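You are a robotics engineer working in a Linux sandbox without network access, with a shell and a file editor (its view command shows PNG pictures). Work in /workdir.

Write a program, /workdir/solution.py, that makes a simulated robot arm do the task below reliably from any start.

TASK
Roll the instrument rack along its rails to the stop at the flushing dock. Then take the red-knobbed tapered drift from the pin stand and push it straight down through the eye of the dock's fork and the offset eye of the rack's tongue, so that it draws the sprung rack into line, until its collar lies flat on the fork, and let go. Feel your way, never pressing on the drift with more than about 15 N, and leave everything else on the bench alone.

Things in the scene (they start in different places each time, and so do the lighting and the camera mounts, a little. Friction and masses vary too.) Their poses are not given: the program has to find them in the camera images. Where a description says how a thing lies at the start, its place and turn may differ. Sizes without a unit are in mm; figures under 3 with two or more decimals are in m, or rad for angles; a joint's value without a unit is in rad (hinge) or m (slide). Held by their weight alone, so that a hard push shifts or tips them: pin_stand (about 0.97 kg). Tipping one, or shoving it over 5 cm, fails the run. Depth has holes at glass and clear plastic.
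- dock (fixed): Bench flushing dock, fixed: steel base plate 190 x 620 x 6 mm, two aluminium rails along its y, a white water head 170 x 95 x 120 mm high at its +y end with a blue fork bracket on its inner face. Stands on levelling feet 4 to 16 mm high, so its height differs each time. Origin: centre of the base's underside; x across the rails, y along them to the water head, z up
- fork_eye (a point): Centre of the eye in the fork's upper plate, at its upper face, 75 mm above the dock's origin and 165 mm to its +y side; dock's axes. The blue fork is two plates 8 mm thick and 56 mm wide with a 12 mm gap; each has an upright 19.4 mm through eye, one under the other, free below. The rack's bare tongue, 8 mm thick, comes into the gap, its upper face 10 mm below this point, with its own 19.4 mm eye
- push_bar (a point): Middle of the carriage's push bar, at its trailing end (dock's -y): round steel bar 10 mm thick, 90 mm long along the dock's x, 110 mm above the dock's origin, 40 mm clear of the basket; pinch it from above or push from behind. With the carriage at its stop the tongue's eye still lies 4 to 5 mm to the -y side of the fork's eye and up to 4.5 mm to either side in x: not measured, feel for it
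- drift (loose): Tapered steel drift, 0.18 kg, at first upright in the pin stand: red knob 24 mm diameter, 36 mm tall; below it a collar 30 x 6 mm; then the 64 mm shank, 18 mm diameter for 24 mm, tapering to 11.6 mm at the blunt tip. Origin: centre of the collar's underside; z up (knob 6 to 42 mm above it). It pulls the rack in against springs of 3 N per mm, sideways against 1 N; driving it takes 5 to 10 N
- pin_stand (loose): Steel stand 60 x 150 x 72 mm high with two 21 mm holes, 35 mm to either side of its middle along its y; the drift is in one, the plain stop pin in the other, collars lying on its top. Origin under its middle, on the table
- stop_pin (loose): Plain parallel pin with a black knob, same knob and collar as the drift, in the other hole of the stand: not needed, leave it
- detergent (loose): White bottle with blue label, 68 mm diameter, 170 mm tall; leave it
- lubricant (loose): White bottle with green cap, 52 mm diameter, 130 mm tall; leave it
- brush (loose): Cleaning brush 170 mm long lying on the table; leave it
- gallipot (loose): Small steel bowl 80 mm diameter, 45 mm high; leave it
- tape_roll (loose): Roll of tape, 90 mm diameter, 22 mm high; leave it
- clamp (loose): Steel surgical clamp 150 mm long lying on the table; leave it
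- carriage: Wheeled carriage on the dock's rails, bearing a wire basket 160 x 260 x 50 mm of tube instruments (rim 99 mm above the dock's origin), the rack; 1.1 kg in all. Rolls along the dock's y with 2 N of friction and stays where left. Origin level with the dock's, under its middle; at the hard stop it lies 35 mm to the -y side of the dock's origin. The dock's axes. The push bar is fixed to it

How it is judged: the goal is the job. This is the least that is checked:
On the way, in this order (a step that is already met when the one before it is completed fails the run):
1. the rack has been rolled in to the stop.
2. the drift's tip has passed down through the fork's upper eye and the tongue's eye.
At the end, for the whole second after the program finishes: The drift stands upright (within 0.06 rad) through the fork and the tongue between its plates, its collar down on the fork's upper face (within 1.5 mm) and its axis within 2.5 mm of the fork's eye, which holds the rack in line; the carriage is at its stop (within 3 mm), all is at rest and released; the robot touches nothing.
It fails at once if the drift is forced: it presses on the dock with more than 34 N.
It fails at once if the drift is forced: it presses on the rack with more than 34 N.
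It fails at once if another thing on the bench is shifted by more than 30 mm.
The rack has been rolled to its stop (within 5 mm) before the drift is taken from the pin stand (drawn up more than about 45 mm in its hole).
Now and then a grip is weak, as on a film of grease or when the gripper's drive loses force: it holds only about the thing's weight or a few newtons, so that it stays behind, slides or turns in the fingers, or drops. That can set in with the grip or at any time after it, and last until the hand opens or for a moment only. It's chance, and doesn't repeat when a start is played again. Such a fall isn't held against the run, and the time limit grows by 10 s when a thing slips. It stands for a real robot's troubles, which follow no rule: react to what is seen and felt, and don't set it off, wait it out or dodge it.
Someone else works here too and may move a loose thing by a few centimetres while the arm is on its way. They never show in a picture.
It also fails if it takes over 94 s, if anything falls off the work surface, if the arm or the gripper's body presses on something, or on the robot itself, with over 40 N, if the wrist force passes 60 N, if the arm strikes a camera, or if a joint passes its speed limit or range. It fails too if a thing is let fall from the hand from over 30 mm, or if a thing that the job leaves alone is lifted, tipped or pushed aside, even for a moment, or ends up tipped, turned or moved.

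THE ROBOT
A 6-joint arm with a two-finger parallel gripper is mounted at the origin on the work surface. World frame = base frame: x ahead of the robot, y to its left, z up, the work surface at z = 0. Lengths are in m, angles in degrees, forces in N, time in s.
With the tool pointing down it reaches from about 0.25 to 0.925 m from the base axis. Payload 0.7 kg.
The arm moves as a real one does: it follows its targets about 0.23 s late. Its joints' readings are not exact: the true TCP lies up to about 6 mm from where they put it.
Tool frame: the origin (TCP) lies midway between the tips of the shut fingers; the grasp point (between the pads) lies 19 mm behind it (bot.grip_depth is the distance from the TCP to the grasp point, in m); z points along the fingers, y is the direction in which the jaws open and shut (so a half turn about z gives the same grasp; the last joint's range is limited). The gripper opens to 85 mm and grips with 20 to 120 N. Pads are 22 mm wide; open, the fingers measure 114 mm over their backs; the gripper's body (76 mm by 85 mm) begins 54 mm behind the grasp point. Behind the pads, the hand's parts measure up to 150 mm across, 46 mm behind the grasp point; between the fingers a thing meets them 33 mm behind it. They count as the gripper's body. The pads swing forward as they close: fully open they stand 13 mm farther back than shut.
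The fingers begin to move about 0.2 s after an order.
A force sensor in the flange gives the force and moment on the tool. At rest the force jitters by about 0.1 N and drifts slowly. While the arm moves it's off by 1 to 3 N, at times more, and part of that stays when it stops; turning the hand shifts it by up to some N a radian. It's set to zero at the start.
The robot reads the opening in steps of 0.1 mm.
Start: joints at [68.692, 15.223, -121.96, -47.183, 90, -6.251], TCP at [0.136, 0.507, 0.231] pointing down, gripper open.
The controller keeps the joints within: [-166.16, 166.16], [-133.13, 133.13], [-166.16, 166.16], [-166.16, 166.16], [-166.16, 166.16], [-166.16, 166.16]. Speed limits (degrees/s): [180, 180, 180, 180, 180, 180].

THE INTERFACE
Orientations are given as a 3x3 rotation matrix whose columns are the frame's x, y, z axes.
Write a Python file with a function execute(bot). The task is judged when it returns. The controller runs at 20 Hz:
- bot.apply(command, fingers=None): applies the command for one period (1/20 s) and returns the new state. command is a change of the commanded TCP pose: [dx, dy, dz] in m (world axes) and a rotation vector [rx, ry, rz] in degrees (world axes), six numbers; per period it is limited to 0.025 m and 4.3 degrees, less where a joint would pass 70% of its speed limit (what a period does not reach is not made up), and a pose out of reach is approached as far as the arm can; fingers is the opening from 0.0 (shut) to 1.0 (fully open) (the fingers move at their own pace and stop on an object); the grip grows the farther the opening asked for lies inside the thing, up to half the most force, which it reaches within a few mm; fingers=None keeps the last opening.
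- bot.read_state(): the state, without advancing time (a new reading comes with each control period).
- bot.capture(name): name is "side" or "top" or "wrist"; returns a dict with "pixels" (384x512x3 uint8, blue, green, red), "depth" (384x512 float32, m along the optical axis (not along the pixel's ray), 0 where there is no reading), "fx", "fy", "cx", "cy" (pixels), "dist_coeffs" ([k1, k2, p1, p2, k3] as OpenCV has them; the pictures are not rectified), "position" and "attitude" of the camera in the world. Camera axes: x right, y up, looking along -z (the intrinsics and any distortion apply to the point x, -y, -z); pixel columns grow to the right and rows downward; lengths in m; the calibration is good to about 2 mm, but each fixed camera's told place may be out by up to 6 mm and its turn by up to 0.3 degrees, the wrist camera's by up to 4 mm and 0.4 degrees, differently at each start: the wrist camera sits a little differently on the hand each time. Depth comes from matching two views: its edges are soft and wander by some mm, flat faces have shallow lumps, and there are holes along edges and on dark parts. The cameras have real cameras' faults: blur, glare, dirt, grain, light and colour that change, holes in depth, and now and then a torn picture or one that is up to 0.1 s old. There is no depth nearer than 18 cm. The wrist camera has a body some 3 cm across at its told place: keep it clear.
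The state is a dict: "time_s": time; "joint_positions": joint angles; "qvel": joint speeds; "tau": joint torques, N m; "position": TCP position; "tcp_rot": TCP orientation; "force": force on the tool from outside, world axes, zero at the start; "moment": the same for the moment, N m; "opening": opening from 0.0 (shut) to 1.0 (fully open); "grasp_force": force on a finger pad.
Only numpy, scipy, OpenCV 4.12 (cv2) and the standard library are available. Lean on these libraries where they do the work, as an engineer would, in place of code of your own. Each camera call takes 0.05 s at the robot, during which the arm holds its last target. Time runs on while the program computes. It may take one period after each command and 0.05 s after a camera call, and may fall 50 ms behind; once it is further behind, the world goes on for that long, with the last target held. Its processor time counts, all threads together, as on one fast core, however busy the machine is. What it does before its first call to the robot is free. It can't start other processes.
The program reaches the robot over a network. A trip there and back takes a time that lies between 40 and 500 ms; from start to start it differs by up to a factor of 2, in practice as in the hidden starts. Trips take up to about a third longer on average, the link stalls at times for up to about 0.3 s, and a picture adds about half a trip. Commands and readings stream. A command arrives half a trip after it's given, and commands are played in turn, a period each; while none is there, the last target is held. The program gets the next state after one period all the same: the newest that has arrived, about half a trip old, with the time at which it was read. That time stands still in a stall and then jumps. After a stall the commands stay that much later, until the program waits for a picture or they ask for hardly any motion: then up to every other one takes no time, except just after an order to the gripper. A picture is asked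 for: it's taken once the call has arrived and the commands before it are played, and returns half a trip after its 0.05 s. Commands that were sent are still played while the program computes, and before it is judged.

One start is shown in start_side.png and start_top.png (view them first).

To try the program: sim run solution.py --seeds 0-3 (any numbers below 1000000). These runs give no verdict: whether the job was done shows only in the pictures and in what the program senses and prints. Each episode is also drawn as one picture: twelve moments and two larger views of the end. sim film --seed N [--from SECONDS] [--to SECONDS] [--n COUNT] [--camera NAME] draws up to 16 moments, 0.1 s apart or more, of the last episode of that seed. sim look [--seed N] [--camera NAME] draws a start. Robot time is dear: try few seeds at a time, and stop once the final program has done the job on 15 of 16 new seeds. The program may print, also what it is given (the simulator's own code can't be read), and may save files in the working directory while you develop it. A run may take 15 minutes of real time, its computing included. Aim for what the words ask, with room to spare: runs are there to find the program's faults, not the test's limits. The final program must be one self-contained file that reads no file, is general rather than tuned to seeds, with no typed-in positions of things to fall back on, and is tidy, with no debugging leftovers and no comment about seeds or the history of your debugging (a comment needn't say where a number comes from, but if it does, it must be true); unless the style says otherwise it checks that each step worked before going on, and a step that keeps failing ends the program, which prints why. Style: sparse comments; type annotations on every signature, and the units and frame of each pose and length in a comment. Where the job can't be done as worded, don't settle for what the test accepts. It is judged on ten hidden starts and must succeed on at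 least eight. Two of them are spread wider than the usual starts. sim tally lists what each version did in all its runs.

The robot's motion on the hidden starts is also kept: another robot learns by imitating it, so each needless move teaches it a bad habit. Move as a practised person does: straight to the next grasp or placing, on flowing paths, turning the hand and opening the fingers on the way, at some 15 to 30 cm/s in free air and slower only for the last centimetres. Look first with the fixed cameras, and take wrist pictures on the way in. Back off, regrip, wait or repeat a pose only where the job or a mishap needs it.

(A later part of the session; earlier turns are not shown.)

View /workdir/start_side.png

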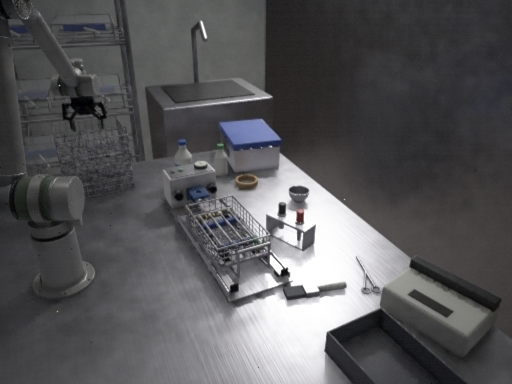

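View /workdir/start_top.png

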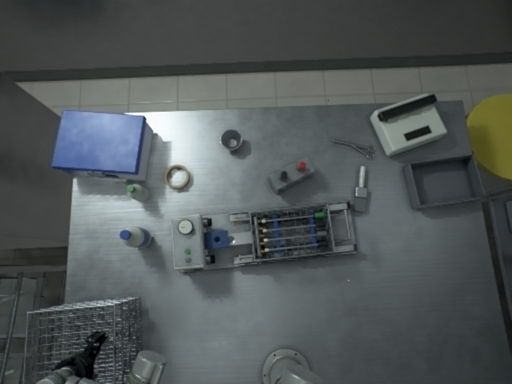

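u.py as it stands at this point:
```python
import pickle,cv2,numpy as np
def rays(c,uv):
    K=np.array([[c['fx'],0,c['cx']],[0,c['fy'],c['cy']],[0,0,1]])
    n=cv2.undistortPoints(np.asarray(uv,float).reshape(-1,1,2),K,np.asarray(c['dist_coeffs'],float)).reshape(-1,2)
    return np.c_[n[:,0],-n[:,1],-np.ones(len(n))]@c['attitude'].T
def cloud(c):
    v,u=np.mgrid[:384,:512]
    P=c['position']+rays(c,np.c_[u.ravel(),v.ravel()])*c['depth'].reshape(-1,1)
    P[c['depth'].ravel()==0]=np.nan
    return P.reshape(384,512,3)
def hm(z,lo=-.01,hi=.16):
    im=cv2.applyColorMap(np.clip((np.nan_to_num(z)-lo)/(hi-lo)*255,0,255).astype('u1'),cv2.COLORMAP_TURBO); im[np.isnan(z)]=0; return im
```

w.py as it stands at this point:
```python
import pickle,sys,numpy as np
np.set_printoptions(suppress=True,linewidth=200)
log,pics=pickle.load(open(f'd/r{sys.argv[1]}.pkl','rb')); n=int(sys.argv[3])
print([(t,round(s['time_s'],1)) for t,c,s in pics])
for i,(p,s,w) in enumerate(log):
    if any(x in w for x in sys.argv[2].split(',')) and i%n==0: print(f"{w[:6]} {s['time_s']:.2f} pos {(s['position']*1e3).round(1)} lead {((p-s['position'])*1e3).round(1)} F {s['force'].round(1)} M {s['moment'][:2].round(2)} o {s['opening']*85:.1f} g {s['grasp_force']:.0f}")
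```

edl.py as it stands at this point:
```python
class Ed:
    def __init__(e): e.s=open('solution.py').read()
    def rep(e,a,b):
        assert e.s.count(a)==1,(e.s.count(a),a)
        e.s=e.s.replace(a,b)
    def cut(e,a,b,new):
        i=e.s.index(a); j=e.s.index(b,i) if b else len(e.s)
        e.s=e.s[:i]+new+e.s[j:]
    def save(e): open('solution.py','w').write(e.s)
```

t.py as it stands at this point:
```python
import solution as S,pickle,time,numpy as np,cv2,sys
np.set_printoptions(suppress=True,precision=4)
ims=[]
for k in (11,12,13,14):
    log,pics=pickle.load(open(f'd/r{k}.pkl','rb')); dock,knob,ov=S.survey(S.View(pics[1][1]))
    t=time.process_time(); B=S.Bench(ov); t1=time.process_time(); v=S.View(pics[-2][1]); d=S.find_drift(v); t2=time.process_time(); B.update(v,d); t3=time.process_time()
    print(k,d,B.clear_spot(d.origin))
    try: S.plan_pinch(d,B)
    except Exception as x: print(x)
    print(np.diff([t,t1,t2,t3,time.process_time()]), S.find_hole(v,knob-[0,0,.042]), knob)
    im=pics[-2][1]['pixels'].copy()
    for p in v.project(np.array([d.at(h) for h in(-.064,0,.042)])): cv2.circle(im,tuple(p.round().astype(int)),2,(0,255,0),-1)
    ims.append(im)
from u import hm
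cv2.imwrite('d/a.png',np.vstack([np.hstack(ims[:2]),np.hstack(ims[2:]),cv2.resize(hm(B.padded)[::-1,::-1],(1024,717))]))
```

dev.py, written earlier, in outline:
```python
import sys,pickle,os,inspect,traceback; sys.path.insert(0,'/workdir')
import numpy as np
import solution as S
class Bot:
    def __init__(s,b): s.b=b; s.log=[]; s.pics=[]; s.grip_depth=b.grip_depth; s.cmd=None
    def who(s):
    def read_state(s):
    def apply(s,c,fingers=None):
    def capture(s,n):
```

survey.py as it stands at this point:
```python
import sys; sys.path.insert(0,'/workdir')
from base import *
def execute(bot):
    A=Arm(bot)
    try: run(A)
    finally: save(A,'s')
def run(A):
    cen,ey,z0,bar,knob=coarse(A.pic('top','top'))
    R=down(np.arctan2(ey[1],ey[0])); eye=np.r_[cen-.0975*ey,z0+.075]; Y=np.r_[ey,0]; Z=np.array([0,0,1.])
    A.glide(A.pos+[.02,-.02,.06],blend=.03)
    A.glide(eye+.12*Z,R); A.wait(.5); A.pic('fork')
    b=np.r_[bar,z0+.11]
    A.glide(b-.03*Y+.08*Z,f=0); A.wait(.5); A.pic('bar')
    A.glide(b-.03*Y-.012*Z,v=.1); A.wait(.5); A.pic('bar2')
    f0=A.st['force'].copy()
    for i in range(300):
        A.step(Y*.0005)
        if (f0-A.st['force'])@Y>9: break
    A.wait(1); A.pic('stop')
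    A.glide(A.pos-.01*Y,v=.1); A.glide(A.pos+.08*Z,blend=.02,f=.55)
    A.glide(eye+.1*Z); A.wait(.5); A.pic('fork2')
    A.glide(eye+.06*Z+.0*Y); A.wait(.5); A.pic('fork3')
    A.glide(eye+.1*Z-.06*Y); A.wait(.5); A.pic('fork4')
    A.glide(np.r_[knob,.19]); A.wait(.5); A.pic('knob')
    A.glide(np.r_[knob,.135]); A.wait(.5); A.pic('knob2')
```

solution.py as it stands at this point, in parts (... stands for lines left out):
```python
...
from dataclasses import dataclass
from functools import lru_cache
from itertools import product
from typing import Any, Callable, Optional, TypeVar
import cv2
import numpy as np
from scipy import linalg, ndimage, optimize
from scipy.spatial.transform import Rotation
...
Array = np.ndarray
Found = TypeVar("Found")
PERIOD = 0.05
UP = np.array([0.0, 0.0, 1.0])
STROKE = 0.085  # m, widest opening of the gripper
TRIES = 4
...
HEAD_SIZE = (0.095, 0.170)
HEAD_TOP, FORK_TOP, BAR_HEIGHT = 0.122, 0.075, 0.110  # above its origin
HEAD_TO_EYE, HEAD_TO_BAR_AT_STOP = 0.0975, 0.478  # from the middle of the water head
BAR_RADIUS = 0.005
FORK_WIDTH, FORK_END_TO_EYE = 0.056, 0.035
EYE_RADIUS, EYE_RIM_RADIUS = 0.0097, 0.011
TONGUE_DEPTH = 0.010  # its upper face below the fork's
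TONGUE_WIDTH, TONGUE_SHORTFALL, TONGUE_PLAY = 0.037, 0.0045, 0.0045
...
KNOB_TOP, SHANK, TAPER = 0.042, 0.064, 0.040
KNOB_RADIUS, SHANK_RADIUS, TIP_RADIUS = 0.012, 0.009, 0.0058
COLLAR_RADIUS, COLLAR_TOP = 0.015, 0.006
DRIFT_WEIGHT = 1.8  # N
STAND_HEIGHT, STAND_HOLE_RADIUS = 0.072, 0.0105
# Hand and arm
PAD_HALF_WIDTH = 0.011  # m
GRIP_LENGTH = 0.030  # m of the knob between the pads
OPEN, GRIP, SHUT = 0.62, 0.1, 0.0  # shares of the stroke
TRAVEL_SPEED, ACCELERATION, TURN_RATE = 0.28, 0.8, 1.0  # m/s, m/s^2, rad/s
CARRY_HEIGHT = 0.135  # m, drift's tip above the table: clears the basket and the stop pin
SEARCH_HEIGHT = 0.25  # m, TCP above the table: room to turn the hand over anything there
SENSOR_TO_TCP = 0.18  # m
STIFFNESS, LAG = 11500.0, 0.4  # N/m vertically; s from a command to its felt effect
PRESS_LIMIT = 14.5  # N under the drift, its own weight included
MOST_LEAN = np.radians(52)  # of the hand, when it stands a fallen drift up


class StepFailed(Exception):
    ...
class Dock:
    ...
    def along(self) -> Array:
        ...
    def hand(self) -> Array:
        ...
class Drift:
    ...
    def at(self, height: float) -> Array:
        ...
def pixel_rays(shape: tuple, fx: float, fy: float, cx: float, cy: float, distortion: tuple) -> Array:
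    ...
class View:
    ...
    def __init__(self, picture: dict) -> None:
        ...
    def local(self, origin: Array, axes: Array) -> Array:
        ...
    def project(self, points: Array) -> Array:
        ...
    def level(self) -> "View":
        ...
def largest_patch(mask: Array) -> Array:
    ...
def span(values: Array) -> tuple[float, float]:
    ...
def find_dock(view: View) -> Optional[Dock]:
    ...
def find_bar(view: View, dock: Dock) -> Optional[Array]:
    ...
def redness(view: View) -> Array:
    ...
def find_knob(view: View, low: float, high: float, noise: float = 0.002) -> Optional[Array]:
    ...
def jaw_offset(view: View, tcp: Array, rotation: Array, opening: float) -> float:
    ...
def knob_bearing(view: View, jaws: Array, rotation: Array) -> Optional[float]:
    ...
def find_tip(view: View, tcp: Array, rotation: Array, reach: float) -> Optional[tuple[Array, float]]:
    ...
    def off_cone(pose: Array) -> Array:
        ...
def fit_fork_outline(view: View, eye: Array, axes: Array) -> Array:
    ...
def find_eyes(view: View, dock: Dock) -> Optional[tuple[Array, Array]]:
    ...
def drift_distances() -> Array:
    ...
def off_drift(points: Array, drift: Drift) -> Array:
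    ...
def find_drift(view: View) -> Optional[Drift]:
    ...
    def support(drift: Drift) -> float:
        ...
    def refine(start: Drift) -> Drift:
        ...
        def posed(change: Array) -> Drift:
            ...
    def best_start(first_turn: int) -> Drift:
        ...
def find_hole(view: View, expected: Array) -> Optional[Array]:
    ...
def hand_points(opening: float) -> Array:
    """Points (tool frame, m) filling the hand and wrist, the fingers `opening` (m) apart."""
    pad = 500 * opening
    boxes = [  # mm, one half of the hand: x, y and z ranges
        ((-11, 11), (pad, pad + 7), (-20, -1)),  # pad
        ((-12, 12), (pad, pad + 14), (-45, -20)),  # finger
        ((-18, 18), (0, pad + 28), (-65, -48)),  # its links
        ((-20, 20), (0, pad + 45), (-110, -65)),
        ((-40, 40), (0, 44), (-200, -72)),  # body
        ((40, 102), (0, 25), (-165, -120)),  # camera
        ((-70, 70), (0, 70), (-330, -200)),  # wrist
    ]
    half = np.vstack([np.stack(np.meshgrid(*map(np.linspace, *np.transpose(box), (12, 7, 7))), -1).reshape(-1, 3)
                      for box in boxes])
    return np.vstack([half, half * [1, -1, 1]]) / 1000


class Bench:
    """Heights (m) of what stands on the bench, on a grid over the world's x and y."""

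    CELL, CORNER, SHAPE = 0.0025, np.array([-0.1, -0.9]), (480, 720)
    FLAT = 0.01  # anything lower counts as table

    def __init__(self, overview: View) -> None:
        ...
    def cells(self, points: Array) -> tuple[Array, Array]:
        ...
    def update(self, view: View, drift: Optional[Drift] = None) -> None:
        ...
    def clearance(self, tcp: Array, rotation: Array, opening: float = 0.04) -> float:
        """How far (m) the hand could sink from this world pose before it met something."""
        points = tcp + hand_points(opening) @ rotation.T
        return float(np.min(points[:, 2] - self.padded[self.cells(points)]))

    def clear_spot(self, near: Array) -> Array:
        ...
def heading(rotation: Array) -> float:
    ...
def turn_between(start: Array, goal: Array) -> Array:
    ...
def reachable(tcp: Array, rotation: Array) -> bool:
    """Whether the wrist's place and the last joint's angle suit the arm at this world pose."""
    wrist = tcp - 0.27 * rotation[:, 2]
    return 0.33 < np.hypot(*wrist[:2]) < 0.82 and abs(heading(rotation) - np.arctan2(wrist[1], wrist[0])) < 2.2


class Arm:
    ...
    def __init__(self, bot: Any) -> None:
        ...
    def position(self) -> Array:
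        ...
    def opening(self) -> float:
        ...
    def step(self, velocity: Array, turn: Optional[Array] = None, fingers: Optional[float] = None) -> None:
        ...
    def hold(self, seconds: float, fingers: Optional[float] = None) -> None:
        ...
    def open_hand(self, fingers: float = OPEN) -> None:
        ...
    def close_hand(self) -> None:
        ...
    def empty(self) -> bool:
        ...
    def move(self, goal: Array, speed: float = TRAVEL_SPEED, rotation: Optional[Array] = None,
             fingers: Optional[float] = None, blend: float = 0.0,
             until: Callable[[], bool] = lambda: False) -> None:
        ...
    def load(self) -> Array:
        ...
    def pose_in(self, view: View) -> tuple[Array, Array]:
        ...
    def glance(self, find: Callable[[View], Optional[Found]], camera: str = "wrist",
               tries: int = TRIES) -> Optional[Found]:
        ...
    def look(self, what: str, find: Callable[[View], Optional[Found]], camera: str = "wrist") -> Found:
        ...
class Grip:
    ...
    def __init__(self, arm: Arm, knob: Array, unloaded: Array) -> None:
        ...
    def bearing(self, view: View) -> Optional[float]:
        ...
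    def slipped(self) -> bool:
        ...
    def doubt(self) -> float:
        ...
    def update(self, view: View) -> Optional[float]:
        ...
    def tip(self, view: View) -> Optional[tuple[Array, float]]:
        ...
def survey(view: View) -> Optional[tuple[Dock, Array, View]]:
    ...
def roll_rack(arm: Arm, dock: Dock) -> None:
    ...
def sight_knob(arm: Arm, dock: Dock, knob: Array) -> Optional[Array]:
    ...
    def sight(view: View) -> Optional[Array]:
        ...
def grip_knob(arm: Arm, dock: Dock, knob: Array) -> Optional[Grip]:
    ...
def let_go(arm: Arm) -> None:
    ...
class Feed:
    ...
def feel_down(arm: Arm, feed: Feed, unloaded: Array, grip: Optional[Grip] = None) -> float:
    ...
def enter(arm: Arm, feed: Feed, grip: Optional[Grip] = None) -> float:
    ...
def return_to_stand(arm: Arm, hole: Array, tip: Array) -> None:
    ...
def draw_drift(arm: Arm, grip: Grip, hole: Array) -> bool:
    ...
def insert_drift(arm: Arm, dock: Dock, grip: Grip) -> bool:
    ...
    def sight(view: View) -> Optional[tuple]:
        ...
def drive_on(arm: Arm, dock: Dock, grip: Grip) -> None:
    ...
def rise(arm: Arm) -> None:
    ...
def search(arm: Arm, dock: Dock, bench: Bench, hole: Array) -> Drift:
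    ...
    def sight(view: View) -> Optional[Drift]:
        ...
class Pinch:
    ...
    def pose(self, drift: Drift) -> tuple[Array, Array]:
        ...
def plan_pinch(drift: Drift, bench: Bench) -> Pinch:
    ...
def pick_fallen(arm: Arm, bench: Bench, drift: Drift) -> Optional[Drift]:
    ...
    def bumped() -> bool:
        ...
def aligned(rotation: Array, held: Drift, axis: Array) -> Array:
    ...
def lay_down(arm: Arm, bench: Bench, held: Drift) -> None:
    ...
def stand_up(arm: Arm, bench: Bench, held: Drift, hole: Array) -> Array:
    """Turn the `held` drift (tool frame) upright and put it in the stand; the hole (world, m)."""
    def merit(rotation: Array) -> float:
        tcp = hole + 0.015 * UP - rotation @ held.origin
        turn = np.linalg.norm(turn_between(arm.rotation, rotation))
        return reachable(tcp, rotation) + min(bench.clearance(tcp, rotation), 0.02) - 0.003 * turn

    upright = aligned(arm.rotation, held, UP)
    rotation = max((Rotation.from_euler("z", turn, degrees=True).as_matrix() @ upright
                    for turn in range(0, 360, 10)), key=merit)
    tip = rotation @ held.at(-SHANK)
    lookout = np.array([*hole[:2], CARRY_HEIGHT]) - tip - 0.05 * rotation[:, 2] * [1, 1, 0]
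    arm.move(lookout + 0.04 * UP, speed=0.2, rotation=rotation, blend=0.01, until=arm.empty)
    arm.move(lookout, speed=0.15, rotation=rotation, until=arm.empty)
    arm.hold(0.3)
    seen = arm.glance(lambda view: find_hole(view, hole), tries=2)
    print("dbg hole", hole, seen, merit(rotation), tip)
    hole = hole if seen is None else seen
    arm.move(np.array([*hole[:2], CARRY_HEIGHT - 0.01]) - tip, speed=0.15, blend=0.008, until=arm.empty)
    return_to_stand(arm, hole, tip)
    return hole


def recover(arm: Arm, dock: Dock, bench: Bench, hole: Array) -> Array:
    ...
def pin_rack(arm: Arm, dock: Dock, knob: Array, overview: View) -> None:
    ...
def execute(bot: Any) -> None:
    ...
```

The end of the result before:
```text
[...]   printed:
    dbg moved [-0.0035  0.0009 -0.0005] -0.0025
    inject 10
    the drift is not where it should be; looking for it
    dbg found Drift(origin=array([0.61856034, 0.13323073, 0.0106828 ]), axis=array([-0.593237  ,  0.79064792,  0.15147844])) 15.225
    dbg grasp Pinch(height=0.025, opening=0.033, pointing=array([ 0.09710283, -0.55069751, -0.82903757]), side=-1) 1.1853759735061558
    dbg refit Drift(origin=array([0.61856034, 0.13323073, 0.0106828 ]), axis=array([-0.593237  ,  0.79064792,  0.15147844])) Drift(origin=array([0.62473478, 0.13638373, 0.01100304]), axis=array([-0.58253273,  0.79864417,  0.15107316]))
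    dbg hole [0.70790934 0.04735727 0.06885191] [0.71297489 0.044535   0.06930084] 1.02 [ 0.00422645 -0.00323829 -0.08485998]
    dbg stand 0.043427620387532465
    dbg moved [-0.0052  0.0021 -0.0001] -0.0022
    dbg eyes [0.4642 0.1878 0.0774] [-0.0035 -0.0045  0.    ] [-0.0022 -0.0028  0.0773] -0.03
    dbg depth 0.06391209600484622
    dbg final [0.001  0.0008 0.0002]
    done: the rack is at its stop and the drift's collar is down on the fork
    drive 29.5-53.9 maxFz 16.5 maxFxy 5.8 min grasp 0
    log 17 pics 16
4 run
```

```bash
cd /workdir; python3 - <<'E'
import pickle,numpy as np,cv2
from u import *
ims=[]
for k in (15,16):
    log,pics=pickle.load(open(f'd/r{k}.pkl','rb')); ims+=[pics[-1][1]['pixels']]
for k in (17,18):
    log,pics=pickle.load(open(f'd/r{k}.pkl','rb')); print([(t,round(s['time_s'],1)) for t,c,s in pics])
    for t,c,s in pics:
        if 'pick' in t or 'stand_up' in t: ims.append(c['pixels'])
    last=None
    for p,s,w in log:
        if w!=last: print(w,round(s['time_s'],1),s['joint_positions'].round(0),end='; '); last=w
    print()
while len(ims)%3: ims.append(ims[0]*0)
cv2.imwrite('d/b.png',np.vstack([np.hstack(ims[i:i+3]) for i in range(0,len(ims),3)]))
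E
python3 w.py 18 feel 6 | head -40; sim film --seed 13 --from 15 --to 45 --n 16 --camera side
```

View /workdir/d/b.png

```text
[('wrist:__init__', 0.2), ('top:execute', 0.4), ('wrist:roll_rack', 4.2), ('wrist:sight_knob', 10.3), ('wrist:__init__', 12.1), ('wrist:draw_drift', 13.1), ('wrist:search', 15.4), ('wrist:pick_fallen', 19.8), ('wrist:stand_up', 28.6), ('wrist:sight_knob', 40.0), ('wrist:__init__', 41.6), ('wrist:draw_drift', 42.7), ('wrist:insert_drift', 44.6), ('wrist:feel_down', 50.0), ('wrist:pin_rack', 55.2), ('wrist:pin_rack', 55.3)]
roll_rack 0.6 [  69.   15. -122.  -47.   90.   -6.]; sight_knob 8.5 [ -29.   33. -126.  -69.   90. -124.]; grip_knob 10.4 [ -1.  38. -94. -43.  90. -96.]; draw_drift 12.2 [ -1.  47. -96. -53.  90. -96.]; insert_drift 13.2 [ -1.  37. -92. -39.  90. -96.]; rise 14.4 [   5.   21. -119.  -50.   90.  -90.]; search 14.7 [   5.   20. -119.  -49.   90.  -89.]; pick_fallen 16.0 [   5.   16. -116.  -42.   90.  -89.]; rise 25.2 [  20.   51. -108.  -63.   56.   68.]; stand_up 26.2 [  20.   33. -106.  -43.   56.   68.]; enter 28.9 [-14.  48. -61.  19. 128.  38.]; feel_down 29.5 [-12.  48. -69.  10. 129.  40.]; return_to_stand 35.1 [-12.  52. -72.   3. 129.  40.]; let_go 35.4 [-12.  53. -72.   2. 129.  40.]; recover 36.5 [-14.  53. -65.  10. 128.  38.]; sight_knob 36.7 [-15.  53. -62.  14. 127.  37.]; grip_knob 40.0 [ -0.  39. -92. -41.  88. -90.]; draw_drift 41.8 [ -1.  46. -96. -53.  90. -96.]; insert_drift 42.9 [ -1.  36. -92. -38.  90. -96.]; enter 44.9 [   9.   16. -129.  -55.   90.  -86.]; feel_down 45.6 [  15.   20. -130.  -60.   90.  -80.]; let_go 54.0 [  15.   33. -133.  -77.   90.  -79.]; 
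[('wrist:__init__', 0.1), ('top:execute', 0.3), ('wrist:roll_rack', 3.9), ('wrist:sight_knob', 10.2), ('wrist:__init__', 11.9), ('wrist:draw_drift', 12.9), ('wrist:search', 15.6), ('wrist:pick_fallen', 18.6), ('wrist:stand_up', 27.9), ('wrist:stand_up', 28.0), ('wrist:sight_knob', 37.5), ('wrist:__init__', 39.1), ('wrist:draw_drift', 40.2), ('wrist:insert_drift', 41.9), ('wrist:feel_down', 49.8), ('wrist:pin_rack', 56.7), ('wrist:pin_rack', 56.8)]
roll_rack 0.5 [  69.   15. -122.  -47.   90.   -6.]; sight_knob 8.4 [ -27.   30. -133.  -72.   90. -114.]; grip_knob 10.2 [  1.  37. -96. -44.  90. -85.]; draw_drift 12.0 [  2.  46. -97. -54.  90. -84.]; insert_drift 13.0 [  2.  36. -94. -40.  90. -84.]; rise 14.6 [  13.   18. -123.  -51.   90.  -73.]; search 14.8 [  13.   17. -124.  -51.   90.  -73.]; pick_fallen 16.2 [  13.   13. -120.  -44.   90.  -73.]; rise 24.3 [ 21.  58. -76. -20.  65. -47.]; stand_up 25.3 [ 21.  48. -73.  -7.  65. -47.]; enter 28.4 [  -5.   45. -121. -121.  111.  -20.]; feel_down 29.0 [  -4.   52. -115. -122.  110.  -19.]; return_to_stand 34.3 [  -4.   61. -113. -129.  110.  -19.]; let_go 34.6 [  -4.   62. -113. -129.  110.  -19.]; recover 35.7 [  -6.   56. -121. -131.  112.  -21.]; sight_knob 35.9 [  -7.   53. -125. -132.  112.  -22.]; grip_knob 37.6 [  1.  38. -95. -44.  93. -81.]; draw_drift 39.1 [  2.  46. -98. -54.  90. -84.]; insert_drift 40.3 [  2.  36. -94. -40.  90. -84.]; enter 42.0 [  13.   18. -124.  -52.   90.  -73.]; feel_down 42.7 [  18.   22. -123.  -55.   90.  -68.]; let_go 55.5 [  19.   33. -127.  -71.   90.  -68.]; 
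[('wrist:__init__', 0.1), ('top:execute', 0.3), ('wrist:roll_rack', 3.9), ('wrist:sight_knob', 10.2), ('wrist:__init__', 11.9), ('wrist:draw_drift', 12.9), ('wrist:search', 15.6), ('wrist:pick_fallen', 18.6), ('wrist:stand_up', 27.9), ('wrist:stand_up', 28.0), ('wrist:sight_knob', 37.5), ('wrist:__init__', 39.1), ('wrist:draw_drift', 40.2), ('wrist:insert_drift', 41.9), ('wrist:feel_down', 49.8), ('wrist:pin_rack', 56.7), ('wrist:pin_rack', 56.8)]
feel_d 29.13 pos [707.5  87.5 164.6] lead [-0.1 -0.2 -7.5] F [-1.4  0.8 -3.5] M [-0.28  0.75] o 21.8 g 59
feel_d 29.43 pos [707.6  87.5 158. ] lead [-0.2 -0.2 -2.5] F [-1.  1. -4.] M [-0.26  0.7 ] o 21.8 g 59
feel_d 29.74 pos [707.6  87.5 156.2] lead [-0.1 -0.2 -1.6] F [-0.8  1.  -3.7] M [-0.28  0.71] o 21.8 g 59
feel_d 30.04 pos [707.5  87.5 155.1] lead [-0.1 -0.2 -1.4] F [-0.9  0.7 -3.5] M [-0.27  0.71] o 21.8 g 59
feel_d 30.33 pos [707.5  87.5 154.1] lead [-0.1 -0.2 -1.4] F [-1.   1.  -3.6] M [-0.27  0.71] o 21.8 g 59
feel_d 30.63 pos [707.5  87.5 153.2] lead [-0.1 -0.2 -1.4] F [-0.9  0.8 -3.5] M [-0.28  0.71] o 21.8 g 59
feel_d 30.94 pos [707.5  87.5 152.3] lead [-0.1 -0.2 -1.4] F [-0.9  0.9 -3.3] M [-0.28  0.7 ] o 21.8 g 59
feel_d 31.24 pos [707.5  87.9 151.4] lead [-0.1 -0.6 -1.4] F [-1.2  0.4 -3.1] M [-0.37  0.74] o 21.8 g 59
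feel_d 31.54 pos [707.5  87.8 150.5] lead [-0.1 -0.6 -1.4] F [-1.3  0.1 -2.9] M [-0.4   0.74] o 21.8 g 59
feel_d 31.84 pos [707.4  87.8 149.6] lead [-0.1 -0.6 -1.3] F [-1.4 -0.  -2.6] M [-0.4   0.73] o 21.8 g 59
feel_d 32.14 pos [707.4  87.8 148.7] lead [-0.1 -0.7 -3.9] F [-1.3 -0.2 -2.3] M [-0.42  0.75] o 21.8 g 59
feel_d 32.43 pos [707.4  87.8 144.9] lead [-0.2 -0.8 -6.1] F [-1.8 -0.7 -2.2] M [-0.52  0.73] o 21.8 g 59
feel_d 32.74 pos [707.3  87.8 139. ] lead [-0.3 -0.9 -6.2] F [-2.7 -2.4 -0.2] M [-0.8   0.63] o 21.8 g 59
feel_d 33.03 pos [707.3  87.7 133.4] lead [-0.4 -1.2 -6.6] F [-2.8 -4.4  1.3] M [-1.06  0.5 ] o 21.8 g 60
feel_d 33.34 pos [707.3  87.5 127.9] lead [-0.6 -1.7 -7.1] F [-3.8 -6.2  2.2] M [-1.23  0.48] o 21.8 g 60
feel_d 33.64 pos [707.   86.7 121.7] lead [-0.6 -1.5 -6.9] F [-4.1 -5.9  1.7] M [-1.16  0.5 ] o 21.8 g 60
feel_d 33.94 pos [706.7  85.9 115.6] lead [-0.6 -1.3 -6.8] F [-4.3 -5.2  2.5] M [-1.1   0.56] o 21.8 g 60
feel_d 34.23 pos [706.3  85.3 109.1] lead [-0.4 -1.2 -5. ] F [-4.1 -5.1  0.6] M [-1.08  0.67] o 21.8 g 60
feel_d 42.88 pos [492.5 223.8 178.2] lead [-1.2  0.4 -8.4] F [ 0.3 -0.3 -1.8] M [0.01 0.  ] o 22.0 g 59
feel_d 43.18 pos [492.3 224.6 171. ] lead [-1.1 -0.4 -3.2] F [ 0.4 -0.3 -1.9] M [0.01 0.01] o 22.0 g 59
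feel_d 43.48 pos [491.6 224.5 168.6] lead [-0.4 -0.3 -1.7] F [ 0.4 -0.3 -2. ] M [-0.01  0.  ] o 22.0 g 59
feel_d 43.78 pos [491.4 224.5 167.4] lead [-0.2 -0.3 -1.4] F [ 0.7 -0.3 -1.7] M [-0.01  0.02] o 22.0 g 59
feel_d 44.08 pos [491.4 224.5 166.4] lead [-0.1 -0.3 -1.4] F [ 0.5 -0.4 -1.9] M [-0.01  0.02] o 22.0 g 59
feel_d 44.38 pos [491.3 224.5 165.4] lead [-0.1 -0.3 -1.4] F [ 0.2 -0.7 -1.8] M [-0.    0.02] o 22.0 g 59
feel_d 44.67 pos [491.3 224.5 164.6] lead [-0.1 -0.3 -1.4] F [ 0.4 -0.7 -2. ] M [0.01 0.  ] o 22.0 g 59
feel_d 44.98 pos [491.3 224.5 163.6] lead [-0.1 -0.3 -1.4] F [ 0.  -0.6 -1.9] M [-0.01  0.02] o 22.0 g 59
feel_d 45.27 pos [491.3 224.5 162.7] lead [-0.1 -0.3 -1.2] F [ 0.3 -0.6 -1.7] M [-0.  0.] o 22.0 g 59
feel_d 45.58 pos [491.3 224.5 161.9] lead [-0.1 -0.3 -1.4] F [ 0.4 -0.9 -1.8] M [0. 0.] o 22.0 g 59
feel_d 45.88 pos [491.3 224.5 161. ] lead [-0.1 -0.3 -2.2] F [ 0.6 -0.9 -1.9] M [-0.03  0.02] o 22.0 g 59
feel_d 46.17 pos [491.3 224.5 159.4] lead [-0.1 -0.3 -1.8] F [ 0.9 -0.6 -1.8] M [ 0.01 -0.  ] o 22.0 g 59
feel_d 46.48 pos [491.3 224.5 158.1] lead [-0.1 -0.3 -1.4] F [ 1.  -0.4 -1.3] M [-0.02 -0.  ] o 22.0 g 59
feel_d 46.78 pos [491.3 224.5 157.2] lead [-0.1 -0.3 -1.4] F [ 1.1 -0.8 -1.2] M [-0.03  0.02] o 22.0 g 59
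feel_d 47.08 pos [491.3 224.5 156.3] lead [-0.1 -0.3 -1.4] F [ 1.1 -0.8 -1.5] M [-0.01  0.02] o 22.0 g 59
feel_d 47.38 pos [491.3 224.5 155.3] lead [-0.1 -0.3 -1.4] F [ 0.5 -0.7 -1.6] M [-0.01  0.01] o 22.0 g 59
feel_d 47.68 pos [491.3 224.5 154.4] lead [-0.1 -0.3 -1.4] F [ 0.6 -0.8 -1.3] M [-0.02  0.02] o 22.0 g 59
feel_d 47.98 pos [491.3 224.5 153.5] lead [-0.1 -0.3 -1.4] F [ 0.3 -1.1 -1.4] M [-0.02  0.01] o 22.0 g 59
feel_d 48.28 pos [491.3 224.5 152.6] lead [-0.1 -0.3 -1.4] F [ 0.5 -0.7 -1.6] M [-0.02  0.01] o 22.0 g 59
feel_d 48.58 pos [491.3 224.5 151.7] lead [-0.1 -0.3 -1.4] F [ 0.3 -1.  -1.6] M [-0.02  0.  ] o 22.0 g 59
feel_d 48.88 pos [491.3 224.5 150.7] lead [-0.1 -0.4 -4.8] F [ 0.3 -0.6 -1.5] M [-0.01  0.01] o 22.0 g 59
picture: /workdir/pics/part_2_13.png
```

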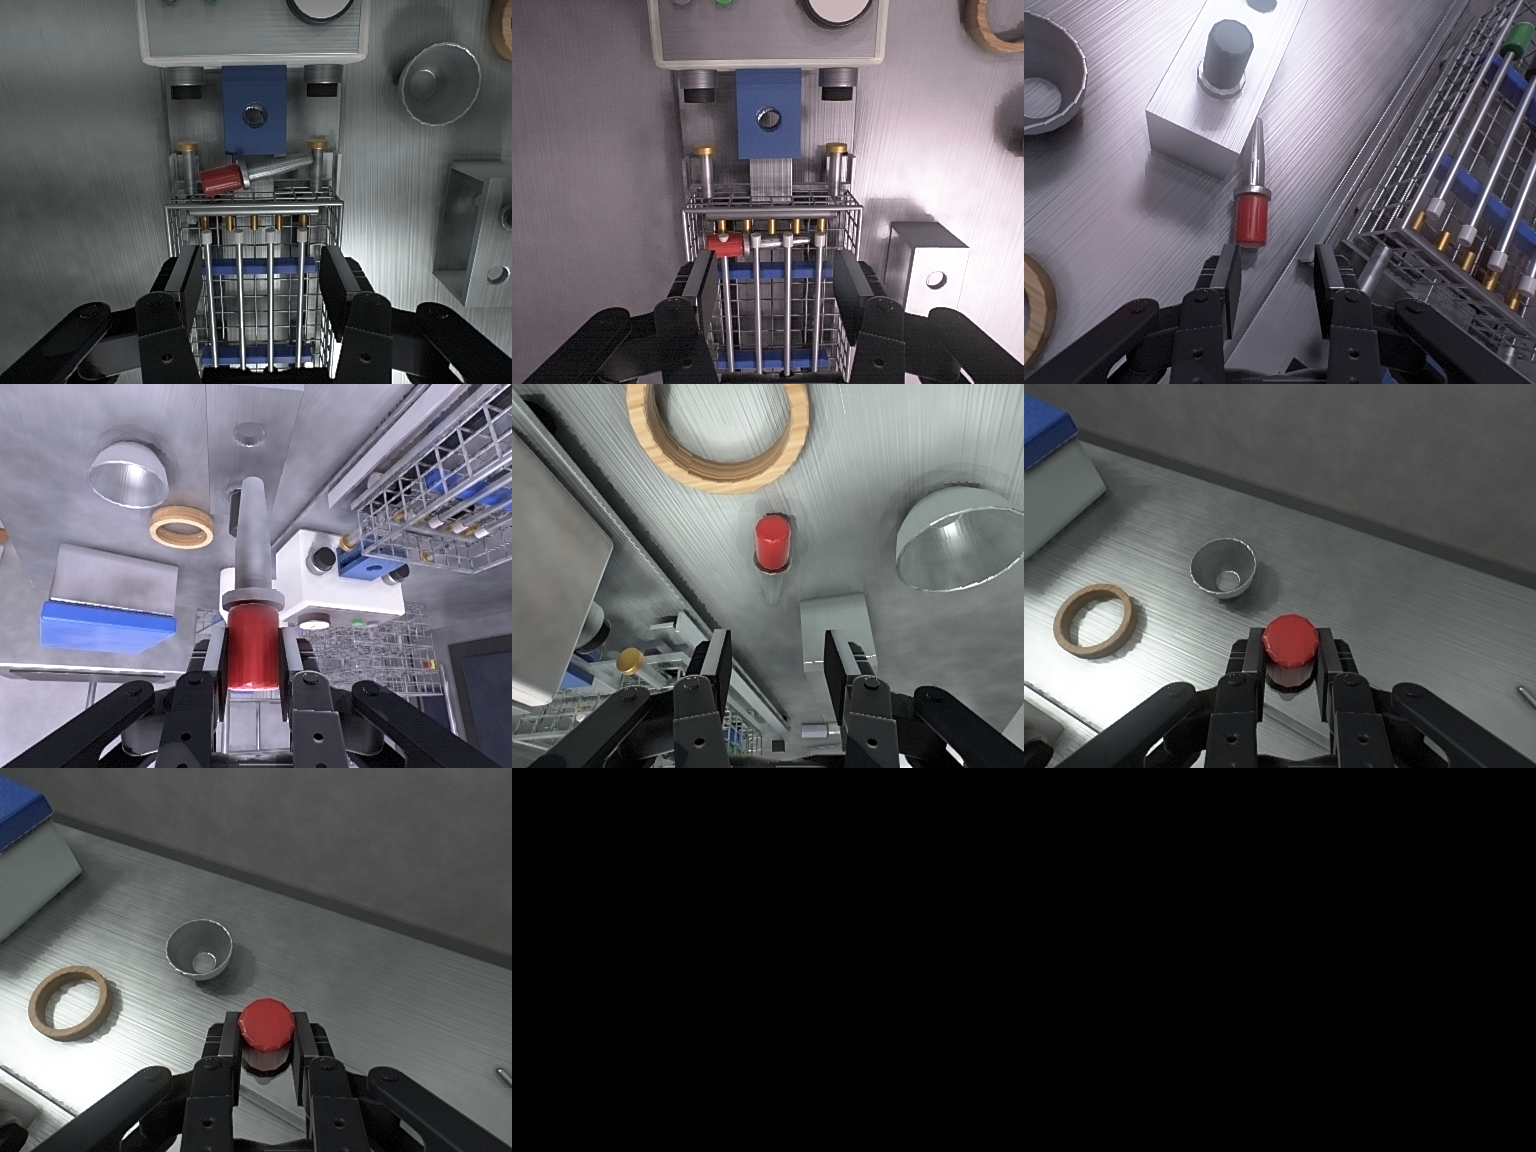

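```bash
cd /workdir; python3 - <<'E'
import solution as S,pickle,numpy as np,cv2
log,pics=pickle.load(open('d/r18.pkl','rb'))
class B:
    def read_state(s): return pics[0][2]
    def capture(s,n): return pics[0][1]
A=S.Arm(B()); ims=[]
for t,c,s in pics[11:15]:
    v=S.View(c); print(t,S.knob_bearing(v,*A.pose_in(v)),s['position'], S.find_tip(v,*A.pose_in(v),.078)); ims.append(c['pixels'][180:,200:320])
print(S.find_knob(S.View(pics[10][1]),.095,.13))
cv2.imwrite('d/b.png',cv2.resize(np.hstack(ims),None,fx=3,fy=3))
E
python3 w.py 18 grip_knob,sight 2 | tail -32
```

View /workdir/pics/part_2_13.png

```text
wrist:__init__ 0.8019065137093654 [0.70007408 0.08347352 0.08153539] None
wrist:draw_drift 0.8007508784251968 [0.69978503 0.0833086  0.1839384 ] (array([-0.00093353,  0.00290606,  0.078     ]), 0.000574326489588237)
wrist:insert_drift 0.787936436287386 [0.49525447 0.17325549 0.20854161] (array([-0.00100079,  0.003132  ,  0.078     ]), -0.00035686896751019814)
wrist:feel_down 0.7869308076905241 [0.49137029 0.22502762 0.13337778] None
[0.70281197 0.08293829 0.11013649]
grip_k 11.53 pos [701.3  84.6  81.4] lead [-0.1 -2.  -0.3] F [ 0.2 -0.3  0.4] M [-0.01 -0.  ] o 40.7 g 0
grip_k 11.62 pos [701.4  84.   81.3] lead [-0.1 -1.3 -0.1] F [ 0.1 -0.2  0.1] M [-0. -0.] o 27.1 g 0
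grip_k 11.73 pos [701.6  83.7  81.6] lead [-0.4 -1.1 -0.4] F [-1.9  1.2  5.8] M [0.31 0.52] o 22.1 g 58
sight_ 35.93 pos [651.8  59.8 161.9] lead [-1.7 -0.2 33.5] F [-1.5  0.6 -2.4] M [-0.17  0.44] o 52.6 g 0
sight_ 36.04 pos [649.5  59.  174.8] lead [ 8.2  3.8 25.1] F [-1.3  0.6 -2. ] M [-0.15  0.46] o 52.6 g 0
sight_ 36.14 pos [649.6  59.8 183.9] lead [19.6  7.8 13.6] F [-0.9  0.8 -1.5] M [-0.15  0.43] o 52.6 g 0
sight_ 36.23 pos [652.3  61.5 189.4] lead [30.5 11.8 -1.7] F [-2.   0.4 -1.6] M [-0.19  0.43] o 52.6 g 0
sight_ 36.31 pos [658.5  62.7 192.5] lead [ 35.3  15.2 -16.2] F [-1.9  1.4 -0.1] M [-0.18  0.39] o 52.6 g 0
sight_ 36.31 pos [658.5  62.7 192.5] lead [ 42.7  18.3 -23.9] F [-1.9  1.4 -0.1] M [-0.18  0.39] o 52.6 g 0
sight_ 36.54 pos [683.7  68.9 182.8] lead [ 20.8  13.5 -17.7] F [ 0.5 -0.1 -1.2] M [-0.21  0.25] o 52.6 g 0
sight_ 36.63 pos [689.3  71.5 177.7] lead [ 15.3  10.9 -12.5] F [-1.2 -0.1 -0.4] M [-0.22  0.28] o 52.6 g 0
sight_ 36.73 pos [694.9  73.8 170.8] lead [ 9.7  8.6 -5.7] F [-1.8  0.1 -1.1] M [-0.25  0.24] o 52.6 g 0
sight_ 36.84 pos [699.9  75.8 165.4] lead [ 4.6  6.6 -0.2] F [-0.7  0.4 -1.2] M [-0.22  0.2 ] o 52.6 g 0
sight_ 36.93 pos [702.1  76.7 163.3] lead [2.4 5.8 1.9] F [-0.5  0.2 -0.8] M [-0.21  0.15] o 52.6 g 0
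sight_ 37.04 pos [703.3  77.1 162.6] lead [1.2 5.3 2.5] F [-0.7 -0.1 -0.1] M [-0.21  0.11] o 52.6 g 0
sight_ 37.13 pos [703.7  77.2 162.5] lead [0.9 5.2 2.7] F [-0.3 -0.6 -0.8] M [-0.15  0.09] o 52.6 g 0
sight_ 37.24 pos [703.7  77.3 162.5] lead [0.9 5.1 2.7] F [ 0.1 -0.2 -0.2] M [-0.13  0.05] o 52.6 g 0
grip_k 37.57 pos [703.4  77.9 163.8] lead [ 0.8  4.5 -0.6] F [-0.2  0.1  0.1] M [-0.02  0.  ] o 52.6 g 0
grip_k 37.67 pos [703.4  78.4 164.5] lead [ -0.5   4.3 -11.2] F [ 0.1 -0.6 -0.2] M [0.   0.01] o 52.6 g 0
grip_k 37.77 pos [703.8  79.2 165.2] lead [ -2.8   3.7 -25.5] F [ 0.2 -0.5  0.1] M [ 0.02 -0.01] o 52.6 g 0
grip_k 37.87 pos [705.   80.6 162.3] lead [ -4.3   2.4 -34.5] F [-0.1 -0.5  1.4] M [ 0.01 -0.03] o 52.6 g 0
grip_k 37.96 pos [705.   81.7 153.4] lead [ -4.6   1.3 -37.6] F [0.2 0.3 1.1] M [-0.01  0.  ] o 52.6 g 0
grip_k 38.07 pos [702.6  82.5 138.2] lead [ -2.5   0.5 -34.5] F [-0.5 -0.5  0. ] M [-0.01  0.  ] o 52.6 g 0
grip_k 38.17 pos [701.6  83.  125.2] lead [ -1.7   0.2 -33.4] F [ 0.6 -0.2 -0.2] M [0.01 0.01] o 52.6 g 0
grip_k 38.25 pos [701.1  83.2 114.9] lead [ -1.4  -0.  -32.3] F [ 1.1 -0.2 -0.2] M [-0.  0.] o 52.6 g 0
grip_k 38.37 pos [700.5  83.3 100.8] lead [ -0.9  -0.2 -20.6] F [ 0.3 -0.1 -0.2] M [-0.01  0.01] o 52.6 g 0
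grip_k 38.47 pos [699.9  83.4  90.3] lead [ -0.3  -0.2 -10.2] F [ 0.2 -0.5  0. ] M [-0.01  0.01] o 52.6 g 0
grip_k 38.57 pos [699.5  83.4  84.1] lead [ 0.1 -0.2 -3.9] F [ 0.5 -0.8 -0.1] M [-0.02 -0.  ] o 52.6 g 0
grip_k 38.67 pos [699.7  83.4  82. ] lead [-0.1 -0.3 -1.9] F [ 0.6 -0.   0. ] M [-0.    0.01] o 52.6 g 0
grip_k 38.77 pos [699.9  83.5  81.6] lead [-0.3 -0.3 -0.4] F [ 0.5 -0.4  0.3] M [-0.  0.] o 46.9 g 0
grip_k 38.87 pos [699.9  83.5  81.3] lead [-0.3 -0.3 -0.2] F [ 0.7 -0.3  0.1] M [0.   0.01] o 32.1 g 0
grip_k 38.96 pos [700.   83.5  81.5] lead [-0.4 -0.3 -0.3] F [-2.2 -0.3  9.7] M [0.03 0.65] o 22.1 g 59
```

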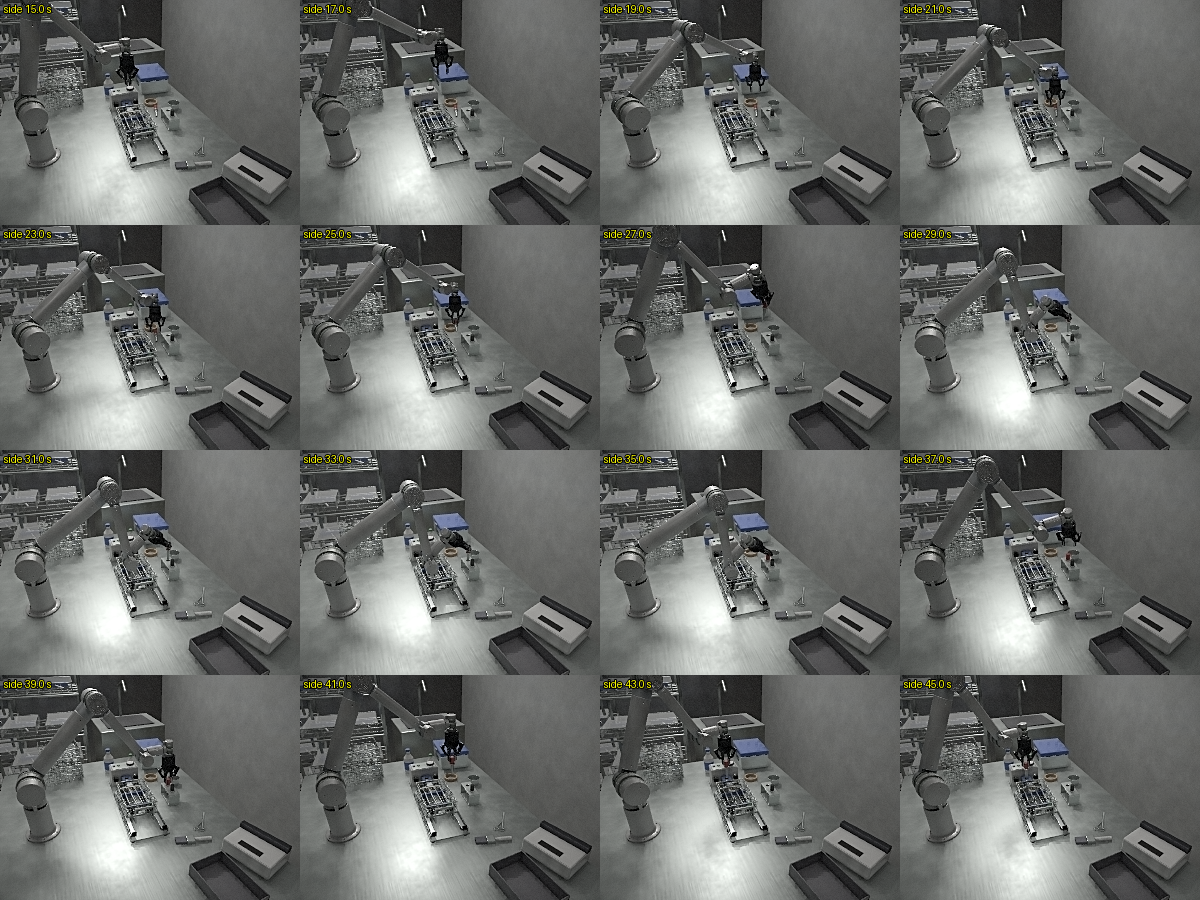

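```bash
cd /workdir; python3 - <<'E'
import pickle,numpy as np
np.set_printoptions(suppress=True,precision=4)
A=[];b=[]
for k in (17,18):
  for p,s,w in pickle.load(open(f'd/r{k}.pkl','rb'))[0][::5]:
    q=np.radians(s['joint_positions']); r=np.array([np.cos(q[0]),np.sin(q[0]),0]); t=np.array([-r[1],r[0],0]); Z=np.array([0,0,1.])
    d=lambda a:np.sin(a)*r+np.cos(a)*Z
    a2=q[1];a3=q[1]-q[2];a4=a3+q[3]
    A.append(np.c_[Z,d(a2),d(a3),d(a4),t,s['tcp_rot'][:,2]]); b.append(s['position'])
A=np.vstack(A);b=np.hstack(b);x=np.linalg.lstsq(A,b,rcond=None)[0];print(x,np.std(A@x-b))
E
```

```text
[0.2548 0.4607 0.3438 0.1672 0.0572 0.2158] 1.9791870980777985e-16
```

```bash
cd /workdir; python3 - <<'E'
from edl import Ed
e=Ed()
e.rep('((-70, 70), (0, 70), (-330, -200)),  # wrist','((-55, 55), (0, 55), (-275, -180)),  # wrist')
e.rep('''class Bench:''','''def wrist_link(tcp: Array, rotation: Array) -> tuple[Array, Array, Array]:
    """The fourth and fifth joints' centres (world, m) and the fourth's axis, for this hand pose."""
    fifth = tcp - WRIST_TO_TCP * rotation[:, 2]
    axis = np.cross(UP, fifth) / np.hypot(*fifth[:2])
    link = np.cross(rotation[:, 2], axis)
    return fifth - WRIST_LINK * link / np.linalg.norm(link), fifth, axis


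class Bench:''')
e.rep('''        points = tcp + hand_points(opening) @ rotation.T
''','''        fourth, fifth, axis = wrist_link(tcp, rotation)
        link = np.linspace(fifth, fourth + 0.3 * (fourth - fifth), 25) - 0.065 * UP
        underside = (link[:, None] + np.outer(np.linspace(-0.12, 0.12, 25), axis)).reshape(-1, 3)
        points = np.vstack([tcp + hand_points(opening) @ rotation.T, underside])
''')
e.cut('    wrist = tcp - 0.27','\n\nclass Arm','''    fourth, fifth, _ = wrist_link(tcp, rotation)
    return 0.25 < np.hypot(*fourth[:2]) < 0.73 and abs(heading(rotation) - np.arctan2(fifth[1], fifth[0])) < 2.2
''')
e.rep('SENSOR_TO_TCP = 0.18  # m','SENSOR_TO_TCP, WRIST_TO_TCP, WRIST_LINK = 0.18, 0.216, 0.167  # m')
e.rep('''    lookout = np.array([*hole[:2], CARRY_HEIGHT]) - tip - 0.05 * rotation[:, 2] * [1, 1, 0]
''','''    # With the camera above the knob, the hole only shows from well behind it.
    back = (0.14 if rotation[2, 0] > 0 else 0.035) * rotation[:, 2] * [1, 1, 0] / np.hypot(*rotation[:2, 2])
    lookout = np.array([*hole[:2], CARRY_HEIGHT + 0.03]) - tip - back
''')
e.rep('''    arm.move(lookout + 0.04 * UP, speed=0.2, rotation=rotation, blend=0.01, until=arm.empty)
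    arm.move(lookout, speed=0.15, rotation=rotation, until=arm.empty)
''','''    arm.move(lookout, speed=0.2, rotation=rotation, until=arm.empty)
''')
e.save()
E
python3 t.py | grep -v "^\["
cat > inj.py <<'E'
import sys; sys.path.insert(0,'/workdir')
import dev, numpy as np, solution as S
def make(where,start,length,val):
    def execute(bot):
        def hook(b):
            st={'n':0}
            class W:
                def __getattr__(s,a): return getattr(bot,a)
                def apply(s,c,f=None):
                    if (b.log and b.log[-1][2]==where) or st['n']>=start:
                        st['n']+=1
                        if st['n']==start: f=val; print('inject',where,start)
                        if st['n']==start+length and f is None: f=.1
                    return bot.apply(c,f)
            b.b=W()
        dev.execute(bot,hook)
    return execute
E
mk(){ printf "import sys; sys.path.insert(0,'/workdir')\nimport inj\nexecute=inj.make($2)\n" > $1.py; }
mk i1 "'insert_drift',9,3,.33"; mk i2 "'draw_drift',9,2,.283"; mk i3 "'feel_down',82,5,.33"
cat > i4.py <<'E'
import sys; sys.path.insert(0,'/workdir')
import dev, solution as S
o=S.find_eyes; n=[0]
def f(v,d):
    r=o(v,d); n[0]+=1
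    return r if n[0]>1 or r is None else (r[0]+0.0055*d.along,r[1])
S.find_eyes=f
execute=dev.execute
E
for a in "i1 14" "i2 5" "i3 6" "i4 7"; do set -- $a; sim run $1.py --seeds $2 | grep -v "drawn, pic"; done
```

```text
11 Drift(origin=array([0.681 , 0.1983, 0.0094]), axis=array([-0.0462,  0.988 ,  0.1473])) [ 0.3925 -0.42   -0.0043]
dbg grasp Pinch(height=0.036, opening=0.033, pointing=array([-0.    , -0.6691, -0.7431]), side=-1) 0.4095053649184955
12 Drift(origin=array([0.6319, 0.0964, 0.0088]), axis=array([0.9892, 0.1461, 0.0113])) [ 0.32   -0.4125 -0.0062]
the fallen drift lies where the hand cannot grip it
13 Drift(origin=array([0.624 , 0.0491, 0.0113]), axis=array([ 0.8389, -0.5281,  0.132 ])) [ 0.32   -0.41   -0.0033]
dbg grasp Pinch(height=0.025, opening=0.033, pointing=array([ 0.1391,  0.3822, -0.9135]), side=1) 2.786930176570523
14 Drift(origin=array([0.4319, 0.1771, 0.0805]), axis=array([-0.97  ,  0.2221,  0.0992])) [ 0.305  -0.4225  0.    ]
the fallen drift lies where the hand cannot grip it
seed 14: ran (74.88 s, 2.27 s of it while the program computed)
  peaks (forces smoothed over 0.04 s; joint_speed as a share of its limit): {'wrist_N': 14.79, 'joint_speed': 0.39}
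  printed:
    dbg moved [-0.0019 -0.004  -0.0031] 0.0021
    dbg slide 0.0002
    inject insert_drift 9
    the drift is not where it should be; looking for it
    dbg found Drift(origin=array([0.63325304, 0.09869807, 0.00859538]), axis=array([0.97984577, 0.15106477, 0.13069699])) 14.7417
    dbg grasp Pinch(height=0.036, opening=0.033, pointing=array([-0.13911212, -0.38220742, -0.91354546]), side=1) 2.128702766673202
    dbg refit Drift(origin=array([0.63325304, 0.09869807, 0.00859538]), axis=array([0.97984577, 0.15106477, 0.13069699])) Drift(origin=array([0.6296304 , 0.09659096, 0.011464  ]), axis=array([0.98018618, 0.15003047, 0.1293287 ]))
    dbg found Drift(origin=array([ 0.32554221, -0.41229536,  0.01066604]), axis=array([0.98581146, 0.09245015, 0.14010262])) 33.2417
    dbg grasp Pinch(height=0.025, opening=0.042, pointing=array([-0.65896501, -0.11619331, -0.74314483]), side=1) 0.36375292769048484
    dbg refit Drift(origin=array([ 0.32554221, -0.41229536,  0.01066604]), axis=array([0.98581146, 0.09245015, 0.14010262])) Drift(origin=array([ 0.3235979 , -0.41310341,  0.01283965]), axis=array([0.98692819, 0.09130185, 0.13280332]))
    dbg hole [0.66376014 0.03256342 0.06752432] [0.65766977 0.03367275 0.06699208] 1.02 [-0.00372229  0.00228177 -0.08392756]
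    dbg stand 0.04321426625821087
    dbg moved [ 0.0036 -0.0006  0.0005] 0.0019
    dbg slide 0.0002
    dbg slide 0.0001
    dbg eyes [0.4623 0.1883 0.084 ] [ 0.0015 -0.0045  0.    ] [-0.0011  0.0018  0.0774] 0.012
    dbg slide -0.0001
    dbg depth 0.06437343879661303
    dbg final [ 0.0008  0.0003 -0.    ]
    done: the rack is at its stop and the drift's collar is down on the fork
    drive 48.8-72.0 maxFz 14.9 maxFxy 6.7 min grasp 0
    log 19 pics 18
1 run
seed 5: ran (37.14 s, 0.72 s of it while the program computed)
  peaks (forces smoothed over 0.04 s; joint_speed as a share of its limit): {'wrist_N': 14.0, 'joint_speed': 0.28}
  printed:
    dbg moved [ 0.0033  0.0049 -0.0008] 0.0023
    inject draw_drift 9
    dbg slide 0.0094
    dbg stand 0.04254277971696099
    the drift slipped as it was drawn
    dbg moved [-0.0006  0.0015  0.0002] 0.0021
    dbg slide 0.0001
    dbg slide 0.0001
    dbg eyes [0.4879 0.2245 0.0792] [-0.0002 -0.0045  0.    ] [-0.0015  0.002   0.0772] -0.0
    dbg slide 0.0001
    dbg depth 0.06410504213079535
    dbg final [ 0.0005  0.0005 -0.0001]
    done: the rack is at its stop and the drift's collar is down on the fork
    drive 13.6-34.4 maxFz 13.9 maxFxy 5.8 min grasp 0
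    log 20 pics 13
1 run
seed 6: ran (64.08 s, 0.68 s of it while the program computed)
  peaks (forces smoothed over 0.04 s; joint_speed as a share of its limit): {'wrist_N': 47.66, 'joint_speed': 0.3}
  printed:
    dbg moved [0.0005 0.0022 0.0006] 0.0024
    dbg slide 0.0002
    dbg slide 0.0004
    dbg eyes [0.4437 0.1951 0.0818] [ 0.0023 -0.0045  0.    ] [-0.0021  0.0023  0.0773] -0.012
    inject feel_down 82
    dbg slide 0.0168
    dbg depth 0.061953817862092295
    dbg final [0.0013 0.0059 0.0158]
    the collar is still 15.8 mm above the fork
    dbg moved [-0.     -0.0002 -0.    ] 0.0026
    dbg slide -0.0002
    dbg final [0.0009 0.0069 0.0219]
    the collar is still 21.9 mm above the fork
    dbg moved [-0.0002 -0.0004 -0.    ] 0.0024
    dbg slide -0.0001
    dbg final [0.0004 0.003  0.0075]
    the collar is still 7.5 mm above the fork
    dbg moved [ 0.0002 -0.0003  0.    ] 0.0021
    dbg slide -0.0002
    dbg final [0.0014 0.0013 0.0017]
    the collar is still 1.7 mm above the fork
    dbg moved [-0.0001 -0.0001 -0.0001] 0.0024
    dbg slide -0.0
    dbg final [0.0011 0.0009 0.0003]
    done: the rack is at its stop and the drift's collar is down on the fork
    drive 14.6-61.2 maxFz 39.2 maxFxy 30.3 min grasp 0
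    log 21 pics 29
1 run
seed 7: ran (32.23 s, 0.63 s of it while the program computed)
  peaks (forces smoothed over 0.04 s; joint_speed as a share of its limit): {'wrist_N': 13.93, 'joint_speed': 0.29}
  printed:
    dbg moved [-0.0004  0.0033 -0.0049] 0.0003
    dbg slide 0.0002
    dbg slide -0.0002
    dbg eyes [0.4789 0.2324 0.0852] [-0.0041 -0.0045  0.    ] [-0.0015  0.0006  0.0775] -0.002
    dbg depth 0.010712844985656222
    the tip stranded on the tongue; aiming again
    dbg slide -0.0002
    dbg eyes [0.479  0.227  0.0852] [-0.0037 -0.0045  0.    ] [-0.002   0.0007  0.0775] -0.019
    dbg slide -0.0003
    dbg depth 0.0642739387513899
    dbg final [-0.0003  0.001   0.0002]
    done: the rack is at its stop and the drift's collar is down on the fork
    drive 15.2-29.3 maxFz 15.9 maxFxy 9.1 min grasp 58
    log 22 pics 11
1 run
```

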